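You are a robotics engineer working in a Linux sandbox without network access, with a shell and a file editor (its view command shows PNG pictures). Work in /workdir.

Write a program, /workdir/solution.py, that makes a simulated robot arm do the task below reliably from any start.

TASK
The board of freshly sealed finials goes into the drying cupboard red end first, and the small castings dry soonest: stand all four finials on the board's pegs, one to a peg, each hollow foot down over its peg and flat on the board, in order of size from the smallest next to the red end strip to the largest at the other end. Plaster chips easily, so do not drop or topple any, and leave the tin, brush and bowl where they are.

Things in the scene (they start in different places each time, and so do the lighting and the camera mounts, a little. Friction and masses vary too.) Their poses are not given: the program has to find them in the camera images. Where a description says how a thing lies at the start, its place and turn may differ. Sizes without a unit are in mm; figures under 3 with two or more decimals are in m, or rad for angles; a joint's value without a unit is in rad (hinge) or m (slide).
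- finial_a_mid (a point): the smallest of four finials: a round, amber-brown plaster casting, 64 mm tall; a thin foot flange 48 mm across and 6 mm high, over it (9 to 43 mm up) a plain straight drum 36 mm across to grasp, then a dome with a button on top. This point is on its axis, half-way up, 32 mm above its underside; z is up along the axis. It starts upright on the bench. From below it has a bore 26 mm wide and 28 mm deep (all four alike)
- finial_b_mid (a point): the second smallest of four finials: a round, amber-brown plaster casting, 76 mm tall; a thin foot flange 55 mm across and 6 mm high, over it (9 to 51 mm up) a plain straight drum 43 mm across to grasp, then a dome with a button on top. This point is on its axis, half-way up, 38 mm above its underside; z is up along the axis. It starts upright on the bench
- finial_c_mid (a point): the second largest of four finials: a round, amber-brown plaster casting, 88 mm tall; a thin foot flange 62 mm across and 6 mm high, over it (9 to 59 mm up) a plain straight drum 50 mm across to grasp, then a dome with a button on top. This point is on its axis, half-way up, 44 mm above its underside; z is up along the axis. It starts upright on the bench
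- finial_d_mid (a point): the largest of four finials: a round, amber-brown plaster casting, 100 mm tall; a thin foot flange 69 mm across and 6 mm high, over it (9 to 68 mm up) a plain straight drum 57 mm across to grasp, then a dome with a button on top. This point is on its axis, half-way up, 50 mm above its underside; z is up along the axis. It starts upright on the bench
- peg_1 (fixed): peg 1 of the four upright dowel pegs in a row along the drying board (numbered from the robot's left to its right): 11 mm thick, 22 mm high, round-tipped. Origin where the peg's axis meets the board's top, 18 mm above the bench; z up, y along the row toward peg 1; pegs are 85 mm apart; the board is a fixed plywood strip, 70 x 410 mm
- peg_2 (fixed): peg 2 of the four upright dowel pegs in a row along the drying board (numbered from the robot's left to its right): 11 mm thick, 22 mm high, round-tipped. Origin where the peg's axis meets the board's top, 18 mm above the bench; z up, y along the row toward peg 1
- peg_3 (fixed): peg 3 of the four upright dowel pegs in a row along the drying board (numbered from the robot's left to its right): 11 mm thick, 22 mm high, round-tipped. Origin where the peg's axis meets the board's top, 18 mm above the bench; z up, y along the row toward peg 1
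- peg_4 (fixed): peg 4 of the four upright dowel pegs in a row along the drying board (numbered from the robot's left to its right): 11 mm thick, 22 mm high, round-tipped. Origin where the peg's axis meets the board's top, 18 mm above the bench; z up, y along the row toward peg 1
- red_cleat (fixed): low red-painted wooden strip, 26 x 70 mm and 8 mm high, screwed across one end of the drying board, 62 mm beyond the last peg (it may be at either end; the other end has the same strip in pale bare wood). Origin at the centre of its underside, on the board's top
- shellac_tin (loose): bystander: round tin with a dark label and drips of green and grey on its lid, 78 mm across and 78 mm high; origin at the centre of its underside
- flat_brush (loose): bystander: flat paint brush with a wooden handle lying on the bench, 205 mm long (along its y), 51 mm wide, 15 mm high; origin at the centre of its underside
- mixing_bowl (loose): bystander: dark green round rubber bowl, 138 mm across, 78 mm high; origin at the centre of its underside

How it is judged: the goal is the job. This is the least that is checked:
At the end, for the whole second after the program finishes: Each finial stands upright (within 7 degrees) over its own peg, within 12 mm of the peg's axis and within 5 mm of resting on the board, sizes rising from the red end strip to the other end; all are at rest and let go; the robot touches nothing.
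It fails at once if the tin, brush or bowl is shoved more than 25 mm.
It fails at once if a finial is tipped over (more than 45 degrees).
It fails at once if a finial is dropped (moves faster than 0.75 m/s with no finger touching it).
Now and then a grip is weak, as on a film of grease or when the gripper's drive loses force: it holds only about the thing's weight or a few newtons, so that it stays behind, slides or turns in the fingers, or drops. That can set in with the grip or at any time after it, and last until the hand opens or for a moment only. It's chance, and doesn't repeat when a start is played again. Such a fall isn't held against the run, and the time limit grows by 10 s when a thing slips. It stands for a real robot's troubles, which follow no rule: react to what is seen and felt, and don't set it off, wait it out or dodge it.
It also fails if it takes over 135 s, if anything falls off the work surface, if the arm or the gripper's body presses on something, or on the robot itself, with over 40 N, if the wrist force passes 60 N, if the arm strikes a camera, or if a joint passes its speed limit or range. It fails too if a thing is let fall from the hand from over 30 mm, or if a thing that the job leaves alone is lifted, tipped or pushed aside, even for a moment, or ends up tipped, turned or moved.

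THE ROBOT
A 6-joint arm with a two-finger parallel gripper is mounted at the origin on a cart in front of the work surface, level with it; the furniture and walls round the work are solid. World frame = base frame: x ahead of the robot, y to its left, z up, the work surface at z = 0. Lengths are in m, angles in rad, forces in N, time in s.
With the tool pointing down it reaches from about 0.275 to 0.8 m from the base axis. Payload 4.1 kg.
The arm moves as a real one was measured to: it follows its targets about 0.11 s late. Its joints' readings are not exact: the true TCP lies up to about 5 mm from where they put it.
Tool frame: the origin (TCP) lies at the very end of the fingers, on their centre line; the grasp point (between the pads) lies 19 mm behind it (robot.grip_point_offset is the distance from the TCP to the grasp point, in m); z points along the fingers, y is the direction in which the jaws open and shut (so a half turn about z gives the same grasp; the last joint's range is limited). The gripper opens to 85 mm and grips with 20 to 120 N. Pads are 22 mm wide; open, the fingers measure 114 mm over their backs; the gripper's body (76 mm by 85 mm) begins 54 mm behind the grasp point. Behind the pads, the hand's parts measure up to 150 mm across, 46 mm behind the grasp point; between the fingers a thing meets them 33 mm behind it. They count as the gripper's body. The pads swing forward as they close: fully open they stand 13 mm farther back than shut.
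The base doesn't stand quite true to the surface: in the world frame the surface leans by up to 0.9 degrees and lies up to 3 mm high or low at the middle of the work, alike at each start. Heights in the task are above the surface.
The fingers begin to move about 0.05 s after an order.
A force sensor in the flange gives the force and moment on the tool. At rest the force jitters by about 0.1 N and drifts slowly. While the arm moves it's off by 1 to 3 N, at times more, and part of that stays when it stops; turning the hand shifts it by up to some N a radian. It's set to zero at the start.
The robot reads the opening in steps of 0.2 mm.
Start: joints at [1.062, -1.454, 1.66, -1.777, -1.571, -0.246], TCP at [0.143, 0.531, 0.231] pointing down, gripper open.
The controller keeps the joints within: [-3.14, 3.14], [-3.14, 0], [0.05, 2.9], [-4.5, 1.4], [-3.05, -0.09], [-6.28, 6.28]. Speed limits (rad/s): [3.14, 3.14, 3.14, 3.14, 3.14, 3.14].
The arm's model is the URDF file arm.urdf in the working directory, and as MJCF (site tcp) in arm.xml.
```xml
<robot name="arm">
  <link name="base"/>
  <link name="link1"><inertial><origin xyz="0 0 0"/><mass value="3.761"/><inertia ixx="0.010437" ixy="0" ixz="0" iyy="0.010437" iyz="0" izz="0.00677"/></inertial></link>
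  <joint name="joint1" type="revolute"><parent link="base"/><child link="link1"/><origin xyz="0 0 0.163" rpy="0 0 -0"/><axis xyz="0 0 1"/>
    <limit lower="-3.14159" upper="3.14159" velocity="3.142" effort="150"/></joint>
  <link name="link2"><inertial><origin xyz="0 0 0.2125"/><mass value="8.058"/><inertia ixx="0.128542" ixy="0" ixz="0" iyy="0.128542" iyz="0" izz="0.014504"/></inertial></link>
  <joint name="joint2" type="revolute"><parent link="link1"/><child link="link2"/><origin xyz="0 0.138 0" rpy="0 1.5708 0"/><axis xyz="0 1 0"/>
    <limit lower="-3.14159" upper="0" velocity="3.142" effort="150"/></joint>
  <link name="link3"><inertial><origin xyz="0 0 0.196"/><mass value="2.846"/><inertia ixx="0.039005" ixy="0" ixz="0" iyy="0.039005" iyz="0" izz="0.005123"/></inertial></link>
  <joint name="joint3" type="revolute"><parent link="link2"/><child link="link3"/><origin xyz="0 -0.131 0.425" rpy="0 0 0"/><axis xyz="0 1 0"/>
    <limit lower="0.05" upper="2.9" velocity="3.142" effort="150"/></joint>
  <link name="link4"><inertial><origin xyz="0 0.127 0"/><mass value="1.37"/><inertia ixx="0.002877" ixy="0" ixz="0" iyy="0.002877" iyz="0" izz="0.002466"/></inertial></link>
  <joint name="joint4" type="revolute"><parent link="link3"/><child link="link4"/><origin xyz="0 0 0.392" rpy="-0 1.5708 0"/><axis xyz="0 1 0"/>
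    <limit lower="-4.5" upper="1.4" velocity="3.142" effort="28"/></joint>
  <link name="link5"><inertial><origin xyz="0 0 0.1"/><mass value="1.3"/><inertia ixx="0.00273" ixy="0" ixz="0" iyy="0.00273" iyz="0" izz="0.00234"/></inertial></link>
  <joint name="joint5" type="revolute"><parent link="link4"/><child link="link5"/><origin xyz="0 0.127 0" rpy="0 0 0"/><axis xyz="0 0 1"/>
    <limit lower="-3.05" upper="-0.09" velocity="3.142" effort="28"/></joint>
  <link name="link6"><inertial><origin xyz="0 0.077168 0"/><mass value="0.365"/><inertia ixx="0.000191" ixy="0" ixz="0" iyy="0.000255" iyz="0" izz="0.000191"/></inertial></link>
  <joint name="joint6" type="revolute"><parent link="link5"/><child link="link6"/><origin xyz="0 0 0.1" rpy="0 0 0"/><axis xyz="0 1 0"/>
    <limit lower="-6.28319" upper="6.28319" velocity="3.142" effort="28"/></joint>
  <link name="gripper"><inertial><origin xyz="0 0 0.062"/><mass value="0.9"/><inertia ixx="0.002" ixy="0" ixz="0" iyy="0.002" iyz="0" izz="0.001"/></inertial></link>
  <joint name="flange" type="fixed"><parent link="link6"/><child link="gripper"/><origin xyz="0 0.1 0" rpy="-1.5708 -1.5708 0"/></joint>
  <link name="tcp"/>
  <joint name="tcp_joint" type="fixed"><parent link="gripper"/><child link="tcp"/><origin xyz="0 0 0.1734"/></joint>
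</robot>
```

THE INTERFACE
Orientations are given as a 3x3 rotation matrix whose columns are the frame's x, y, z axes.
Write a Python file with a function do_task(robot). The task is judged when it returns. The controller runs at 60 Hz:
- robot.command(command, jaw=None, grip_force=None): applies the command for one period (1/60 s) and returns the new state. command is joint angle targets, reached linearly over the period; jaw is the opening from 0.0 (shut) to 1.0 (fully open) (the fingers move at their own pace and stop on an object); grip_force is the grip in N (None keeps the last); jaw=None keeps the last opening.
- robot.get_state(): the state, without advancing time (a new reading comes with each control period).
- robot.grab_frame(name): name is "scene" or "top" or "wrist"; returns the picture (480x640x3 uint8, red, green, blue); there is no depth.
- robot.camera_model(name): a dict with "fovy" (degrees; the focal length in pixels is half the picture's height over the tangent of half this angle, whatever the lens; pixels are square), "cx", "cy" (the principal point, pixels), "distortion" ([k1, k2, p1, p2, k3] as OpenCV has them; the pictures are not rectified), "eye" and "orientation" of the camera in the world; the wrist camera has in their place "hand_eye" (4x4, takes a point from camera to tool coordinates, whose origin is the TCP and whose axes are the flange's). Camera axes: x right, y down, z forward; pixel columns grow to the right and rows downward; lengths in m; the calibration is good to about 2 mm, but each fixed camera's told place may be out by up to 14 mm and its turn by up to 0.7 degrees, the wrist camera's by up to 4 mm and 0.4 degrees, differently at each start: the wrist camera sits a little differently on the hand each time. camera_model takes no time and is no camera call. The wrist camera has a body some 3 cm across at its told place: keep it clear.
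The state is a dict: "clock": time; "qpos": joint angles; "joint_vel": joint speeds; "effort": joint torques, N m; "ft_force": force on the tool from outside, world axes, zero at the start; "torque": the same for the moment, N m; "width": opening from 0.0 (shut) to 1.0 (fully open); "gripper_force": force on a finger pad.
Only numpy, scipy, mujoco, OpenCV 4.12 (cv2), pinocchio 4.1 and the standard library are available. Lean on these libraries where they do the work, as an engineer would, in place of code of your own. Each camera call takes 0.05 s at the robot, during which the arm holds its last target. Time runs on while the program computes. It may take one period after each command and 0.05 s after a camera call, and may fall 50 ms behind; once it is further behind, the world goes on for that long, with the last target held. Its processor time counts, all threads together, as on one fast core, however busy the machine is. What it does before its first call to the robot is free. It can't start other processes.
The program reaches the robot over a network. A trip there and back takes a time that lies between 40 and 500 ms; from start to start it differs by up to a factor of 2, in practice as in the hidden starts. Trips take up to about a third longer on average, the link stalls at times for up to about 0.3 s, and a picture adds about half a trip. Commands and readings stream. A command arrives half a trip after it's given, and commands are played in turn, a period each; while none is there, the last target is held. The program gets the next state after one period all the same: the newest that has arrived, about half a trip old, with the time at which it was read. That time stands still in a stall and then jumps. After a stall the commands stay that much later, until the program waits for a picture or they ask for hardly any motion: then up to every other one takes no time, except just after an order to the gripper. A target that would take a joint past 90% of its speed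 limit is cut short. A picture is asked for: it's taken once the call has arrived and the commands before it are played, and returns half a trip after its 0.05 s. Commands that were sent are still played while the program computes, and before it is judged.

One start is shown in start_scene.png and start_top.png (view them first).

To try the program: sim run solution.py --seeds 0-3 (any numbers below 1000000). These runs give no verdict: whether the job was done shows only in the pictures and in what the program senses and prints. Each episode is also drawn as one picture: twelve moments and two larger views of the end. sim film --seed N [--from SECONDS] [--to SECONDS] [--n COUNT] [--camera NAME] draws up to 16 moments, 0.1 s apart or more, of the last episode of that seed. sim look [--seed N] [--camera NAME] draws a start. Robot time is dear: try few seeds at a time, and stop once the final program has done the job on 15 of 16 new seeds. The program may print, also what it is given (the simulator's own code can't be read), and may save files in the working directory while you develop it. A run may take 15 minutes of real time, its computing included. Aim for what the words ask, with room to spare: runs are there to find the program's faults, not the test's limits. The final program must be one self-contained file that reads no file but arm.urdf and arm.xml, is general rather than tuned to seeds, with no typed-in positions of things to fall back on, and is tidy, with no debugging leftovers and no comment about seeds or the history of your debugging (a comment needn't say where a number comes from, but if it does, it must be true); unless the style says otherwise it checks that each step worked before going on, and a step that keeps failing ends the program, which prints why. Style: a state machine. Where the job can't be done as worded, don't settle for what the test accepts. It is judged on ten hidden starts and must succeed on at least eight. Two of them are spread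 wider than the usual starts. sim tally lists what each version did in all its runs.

View /workdir/start_scene.png

View /workdir/start_top.png

```bash
cd /workdir; ls -la; cat arm.xml; sim --help; nproc; python3 -V
```

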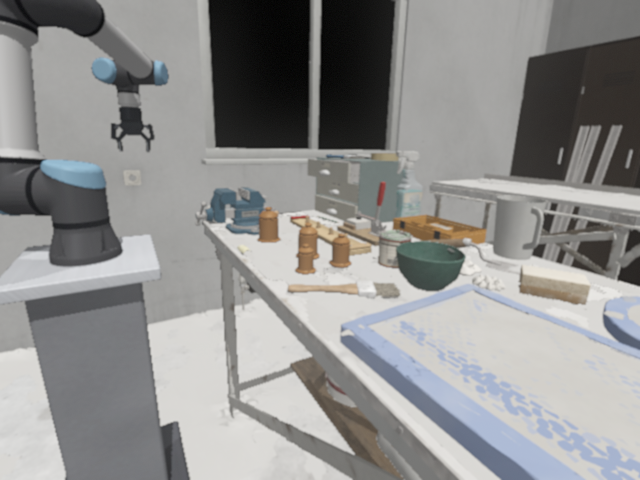

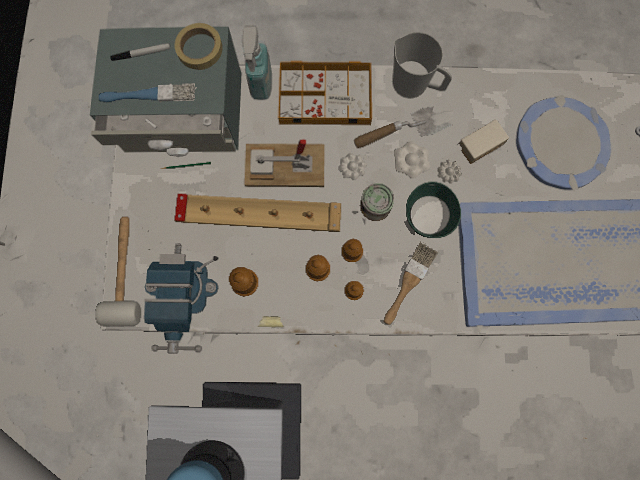

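```text
total 820
drwxr-xr-x  3 agent agent   4096 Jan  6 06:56 .
drwxr-xr-x 23 root  root    4096 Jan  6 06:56 ..
-rw-r--r--  1 agent agent   2853 Jan  1  1970 arm.urdf
-rw-r--r--  1 agent agent   1908 Jan  1  1970 arm.xml
drwxr-xr-x  2 agent agent   4096 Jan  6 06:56 pics
-rw-r--r--  1 agent agent 332171 Jan  1  1970 start_scene.png
-rw-r--r--  1 agent agent 479395 Jan  1  1970 start_top.png
<mujoco model="arm">
  <compiler angle="radian" eulerseq="XYZ"/>
  <worldbody>
    <body name="link1" pos="0 0 0.163" euler="0 0 -0">
      <joint name="joint1" axis="0 0 1" range="-3.14159 3.14159" armature="2.92"/>
      <inertial pos="0 0 0" mass="3.761" fullinertia="0.010437 0.010437 0.00677 0 0 0"/>
      <body name="link2" pos="0 0.138 0" euler="0 1.5708 0">
        <joint name="joint2" axis="0 1 0" range="-3.14159 0" armature="2.92"/>
        <inertial pos="0 0 0.2125" mass="8.058" fullinertia="0.128542 0.128542 0.014504 0 0 0"/>
        <body name="link3" pos="0 -0.131 0.425" euler="0 0 0">
          <joint name="joint3" axis="0 1 0" range="0.05 2.9" armature="2.59"/>
          <inertial pos="0 0 0.196" mass="2.846" fullinertia="0.039005 0.039005 0.005123 0 0 0"/>
          <body name="link4" pos="0 0 0.392" euler="-0 1.5708 0">
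            <joint name="joint4" axis="0 1 0" range="-4.5 1.4" armature="0.302"/>
            <inertial pos="0 0.127 0" mass="1.37" fullinertia="0.002877 0.002877 0.002466 0 0 0"/>
            <body name="link5" pos="0 0.127 0" euler="0 0 0">
              <joint name="joint5" axis="0 0 1" range="-3.05 -0.09" armature="0.297"/>
              <inertial pos="0 0 0.1" mass="1.3" fullinertia="0.00273 0.00273 0.00234 0 0 0"/>
              <body name="link6" pos="0 0 0.1" euler="0 0 0">
                <joint name="joint6" axis="0 1 0" range="-6.28319 6.28319" armature="0.292"/>
                <inertial pos="0 0.077168 0" mass="0.365" fullinertia="0.000191 0.000255 0.000191 0 0 0"/>
                <body name="gripper" pos="0 0.1 0" euler="-1.5708 -1.5708 0">
                  <inertial pos="0 0 0.062" mass="0.9" diaginertia="0.002 0.002 0.001"/>
                  <site name="tcp" pos="0 0 0.1734"/>
                </body>
              </body>
            </body>
          </body>
        </body>
      </body>
    </body>
  </worldbody>
</mujoco>usage: sim [-h] {run,look,film,tally} ...

positional arguments:
  {run,look,film,tally}

options:
  -h, --help            show this help message and exit
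4
Python 3.13.15
```

```bash
cd /workdir; for c in run look film tally; do sim $c --help; done; for s in 1 2 3 4 5 6 7 8; do sim look --seed $s --camera top; done; sim look --seed 1 --camera wrist; ls pics
```

```text
usage: sim run [-h] [--seeds SEEDS] [--film] program

positional arguments:
  program

options:
  -h, --help     show this help message and exit
  --seeds SEEDS
  --film
usage: sim look [-h] [--seed SEED] [--camera CAMERA]

options:
  -h, --help       show this help message and exit
  --seed SEED
  --camera CAMERA
usage: sim film [-h] [--seed SEED] [--from START] [--to STOP] [--n N]
                [--camera CAMERA]

options:
  -h, --help       show this help message and exit
  --seed SEED
  --from START
  --to STOP
  --n N
  --camera CAMERA
usage: sim tally [-h] [program]

positional arguments:
  program

options:
  -h, --help  show this help message and exit
picture: /workdir/pics/look_1.png
picture: /workdir/pics/look_2.png
picture: /workdir/pics/look_3.png
picture: /workdir/pics/look_4.png
picture: /workdir/pics/look_5.png
picture: /workdir/pics/look_6.png
picture: /workdir/pics/look_7.png
picture: /workdir/pics/look_8.png
picture: /workdir/pics/look_9.png
look_1.png
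look_2.png
look_3.png
look_4.png
look_5.png
look_6.png
look_7.png
look_8.png
look_9.png
```

```bash
cd /workdir; python3 -c "
import cv2,numpy as np
I=[cv2.imread(f'pics/look_{i}.png') for i in range(1,10)]
print([i.shape for i in I])
cv2.imwrite('m.png',np.vstack([np.hstack(I[k*3:k*3+3]) for k in range(3)]))"
```

View /workdir/m.png

```text
[(480, 640, 3), (480, 640, 3), (480, 640, 3), (480, 640, 3), (480, 640, 3), (480, 640, 3), (480, 640, 3), (480, 640, 3), (480, 640, 3)]
```

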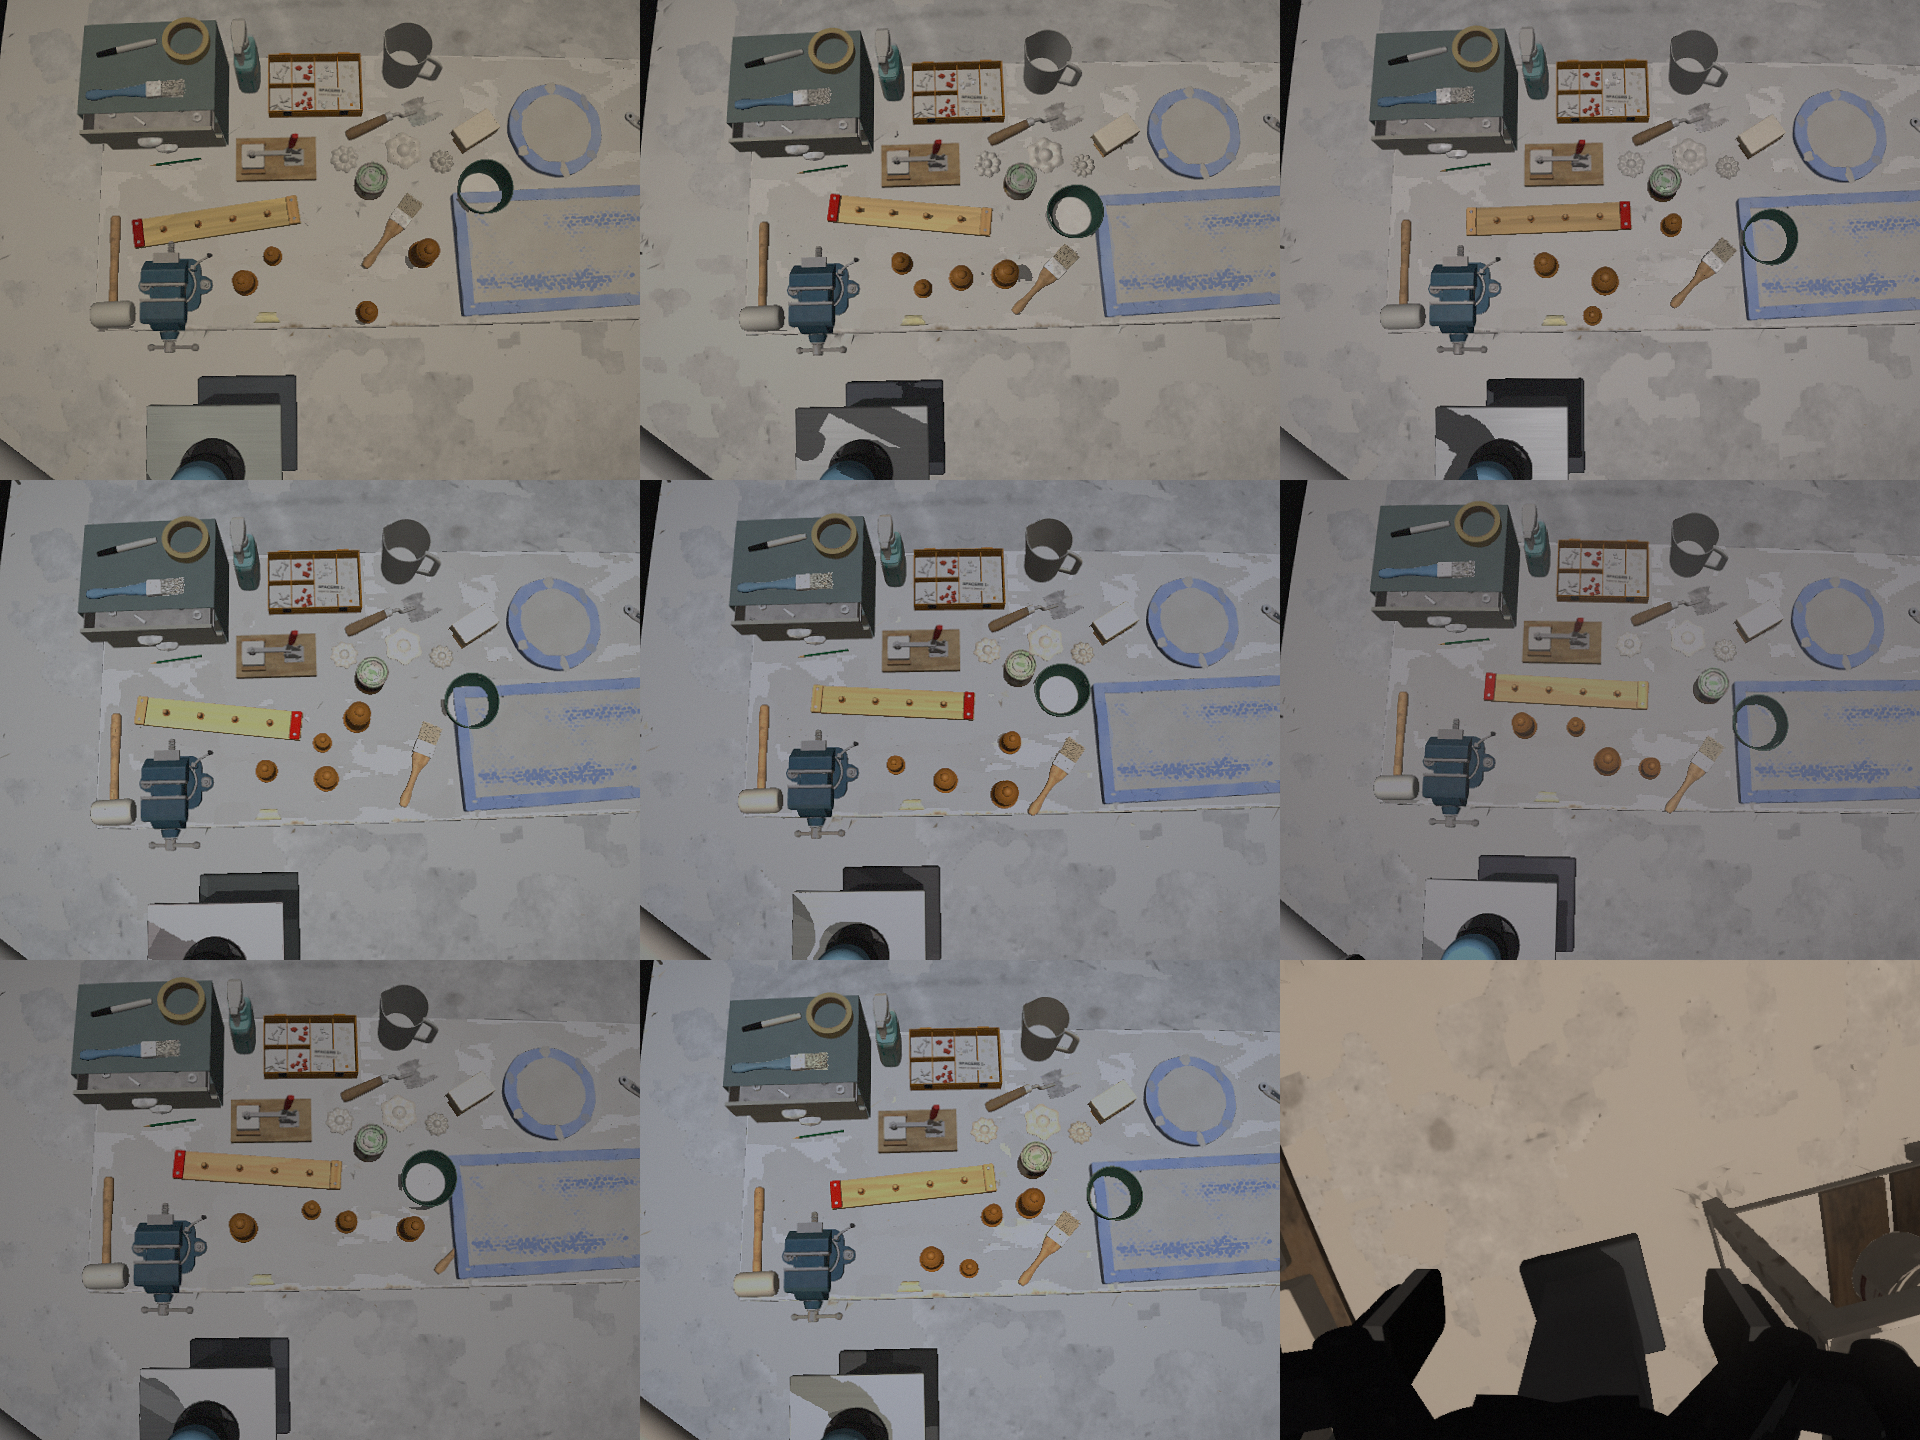

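```bash
cd /workdir; mkdir -p dev; cat > dev/p0.py <<'E'
import numpy as np, cv2, pickle
np.set_printoptions(precision=4,suppress=True)
def do_task(robot):
    print(dir(robot), robot.grip_point_offset)
    d={}
    for n in ['top','scene','wrist']:
        print(n, robot.camera_model(n)); t=robot.get_state()['clock']
        d[n]=(robot.camera_model(n),robot.grab_frame(n)); print(t,robot.get_state()['clock'])
    s=robot.get_state(); print(s)
    for i in range(20):
        s=robot.command(s['qpos']); print(round(s['clock'],3),end=' ')
    pickle.dump(d,open('/workdir/dev/p0.pkl','wb'))
E
sim run dev/p0.py --seeds 1; ls . dev pics
```

```text
seed 1: ran (2.26 s)
  peaks (forces smoothed over 0.04 s; joint_speed as a share of its limit): {'wrist_N': 0.02, 'joint_speed': 0.0}
  printed:
    ['Unreachable', '__class__', '__delattr__', '__dict__', '__dir__', '__doc__', '__eq__', '__format__', '__ge__', '__getattribute__', '__getstate__', '__gt__', '__hash__', '__init__', '__init_subclass__', '__le__', '__lt__', '__module__', '__ne__', '__new__', '__reduce__', '__reduce_ex__', '__repr__', '__setattr__', '__sizeof__', '__str__', '__subclasshook__', '__weakref__', 'camera_model', 'command', 'get_state', 'grab_frame', 'grip_point_offset'] 0.0187
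    top {'fovy': 46.23451319308274, 'cx': 312.84594215010696, 'cy': 247.59054477373772, 'distortion': array([-0.1057,  0.    ,  0.    ,  0.    ,  0.    ]), 'eye': array([ 0.2978, -0.2072,  1.3436]), 'orientation': array([[-0.0188, -0.9875,  0.1564],
           [-0.9998,  0.0169, -0.0136],
           [ 0.0107, -0.1566, -0.9876]])}
    0.0 0.1333
    scene {'fovy': 71.54023191626737, 'cx': 319.21698623578135, 'cy': 232.41739084077173, 'distortion': array([-0.0189,  0.    ,  0.    ,  0.    ,  0.    ]), 'eye': array([ 0.1265, -0.9379,  0.2554]), 'orientation': array([[ 0.8586, -0.1181,  0.4988],
           [-0.5126, -0.2066,  0.8334],
           [ 0.0046, -0.9713, -0.238 ]])}
    0.1333 0.325
    wrist {'fovy': 57.38448114471971, 'cx': 316.5676048064622, 'cy': 237.43860783901954, 'distortion': array([-0.0814,  0.    ,  0.    ,  0.    ,  0.    ]), 'hand_eye': array([[ 0.0005, -0.9652, -0.2616,  0.067 ],
           [ 1.    ,  0.0005,  0.0001,  0.0051],
           [-0.    , -0.2616,  0.9652, -0.1427],
           [ 0.    ,  0.    ,  0.    ,  1.    ]])}
    0.325 0.525
    {'clock': 0.525, 'qpos': array([ 1.0619, -1.4535,  1.66  , -1.7773, -1.5708, -0.2461]), 'joint_vel': array([-0.0001, -0.0002, -0.0001,  0.001 , -0.0008,  0.0001]), 'effort': array([  0.0441, -27.7993, -22.7173,  -2.5216,  -0.0033,  -0.0036]), 'ft_force': array([ 0.3   , -0.0096, -0.0717]), 'torque': array([-0.0088,  0.0015,  0.0004]), 'gripper_force': 0.0, 'width': 1.0003981264637}
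    0.542 0.558 0.575 0.592 0.608 0.625 0.642 0.65 0.667 0.692 0.708 0.717 0.733 0.758 0.775 0.792 0.8 0.817 0.833 0.85 
seed 1 drawn, picture: /workdir/pics/film_1_1.png
1 run
.:
arm.urdf
arm.xml
dev
m.png
pics
start_scene.png
start_top.png

dev:
p0.pkl
p0.py

pics:
film_1_1.png
look_1.png
look_2.png
look_3.png
look_4.png
look_5.png
look_6.png
look_7.png
look_8.png
look_9.png
```

```bash
cd /workdir; cat > dev/kin.py <<'E'
import numpy as np, mujoco, cv2, pickle
np.set_printoptions(precision=4,suppress=True,linewidth=150)
m=mujoco.MjModel.from_xml_path('/workdir/arm.xml'); d=mujoco.MjData(m)
def fk(q):
    d.qpos[:]=q; mujoco.mj_kinematics(m,d); T=np.eye(4); T[:3,:3]=d.site_xmat[0].reshape(3,3); T[:3,3]=d.site_xpos[0]; return T
E
python3 -c "
import sys; sys.path.insert(0,'dev')
from kin import *
print(fk([1.062, -1.454, 1.66, -1.777, -1.571, -0.246]))
D=pickle.load(open('dev/p0.pkl','rb'))
c,im=D['top']
f=240/np.tan(np.radians(c['fovy']/2));K=np.array([[f,0,c['cx']],[0,f,c['cy']],[0,0,1]])
xs=np.arange(1.05,0.2,-0.001);ys=np.arange(0.45,-0.75,-0.001)
P=np.stack(np.broadcast_arrays(xs[:,None],ys[None],0.0),-1).reshape(-1,3)
pc=(P-c['eye'])@c['orientation']
uv=cv2.projectPoints(pc,np.zeros(3),np.zeros(3),K,c['distortion'])[0].reshape(len(xs),len(ys),2).astype('f4')
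o=cv2.remap(im,uv,None,cv2.INTER_CUBIC)[...,::-1].copy()
for x in np.arange(.3,1.05,.1): r=int((1.05-x)*1000); cv2.line(o,(0,r),(1200,r),(0,255,0),1); cv2.putText(o,'%.1f'%x,(0,r),0,.5,(0,0,255))
for y in np.arange(-.7,.45,.1): r=int((.45-y)*1000); cv2.line(o,(r,0),(r,900),(0,255,0),1); cv2.putText(o,'%.1f'%y,(r,840),0,.5,(0,0,255))
cv2.imwrite('m.png',o); cv2.imwrite('m2.png',cv2.resize(D['scene'][1][100:340,160:480,::-1],None,fx=4,fy=4,interpolation=cv2.INTER_CUBIC))
"
```

View /workdir/m.png

View /workdir/m2.png

```text
[[ 0.2598  0.9657  0.0003  0.1428]
 [ 0.9657 -0.2598  0.0001  0.531 ]
 [ 0.0001  0.0002 -1.      0.2315]
 [ 0.      0.      0.      1.    ]]
```

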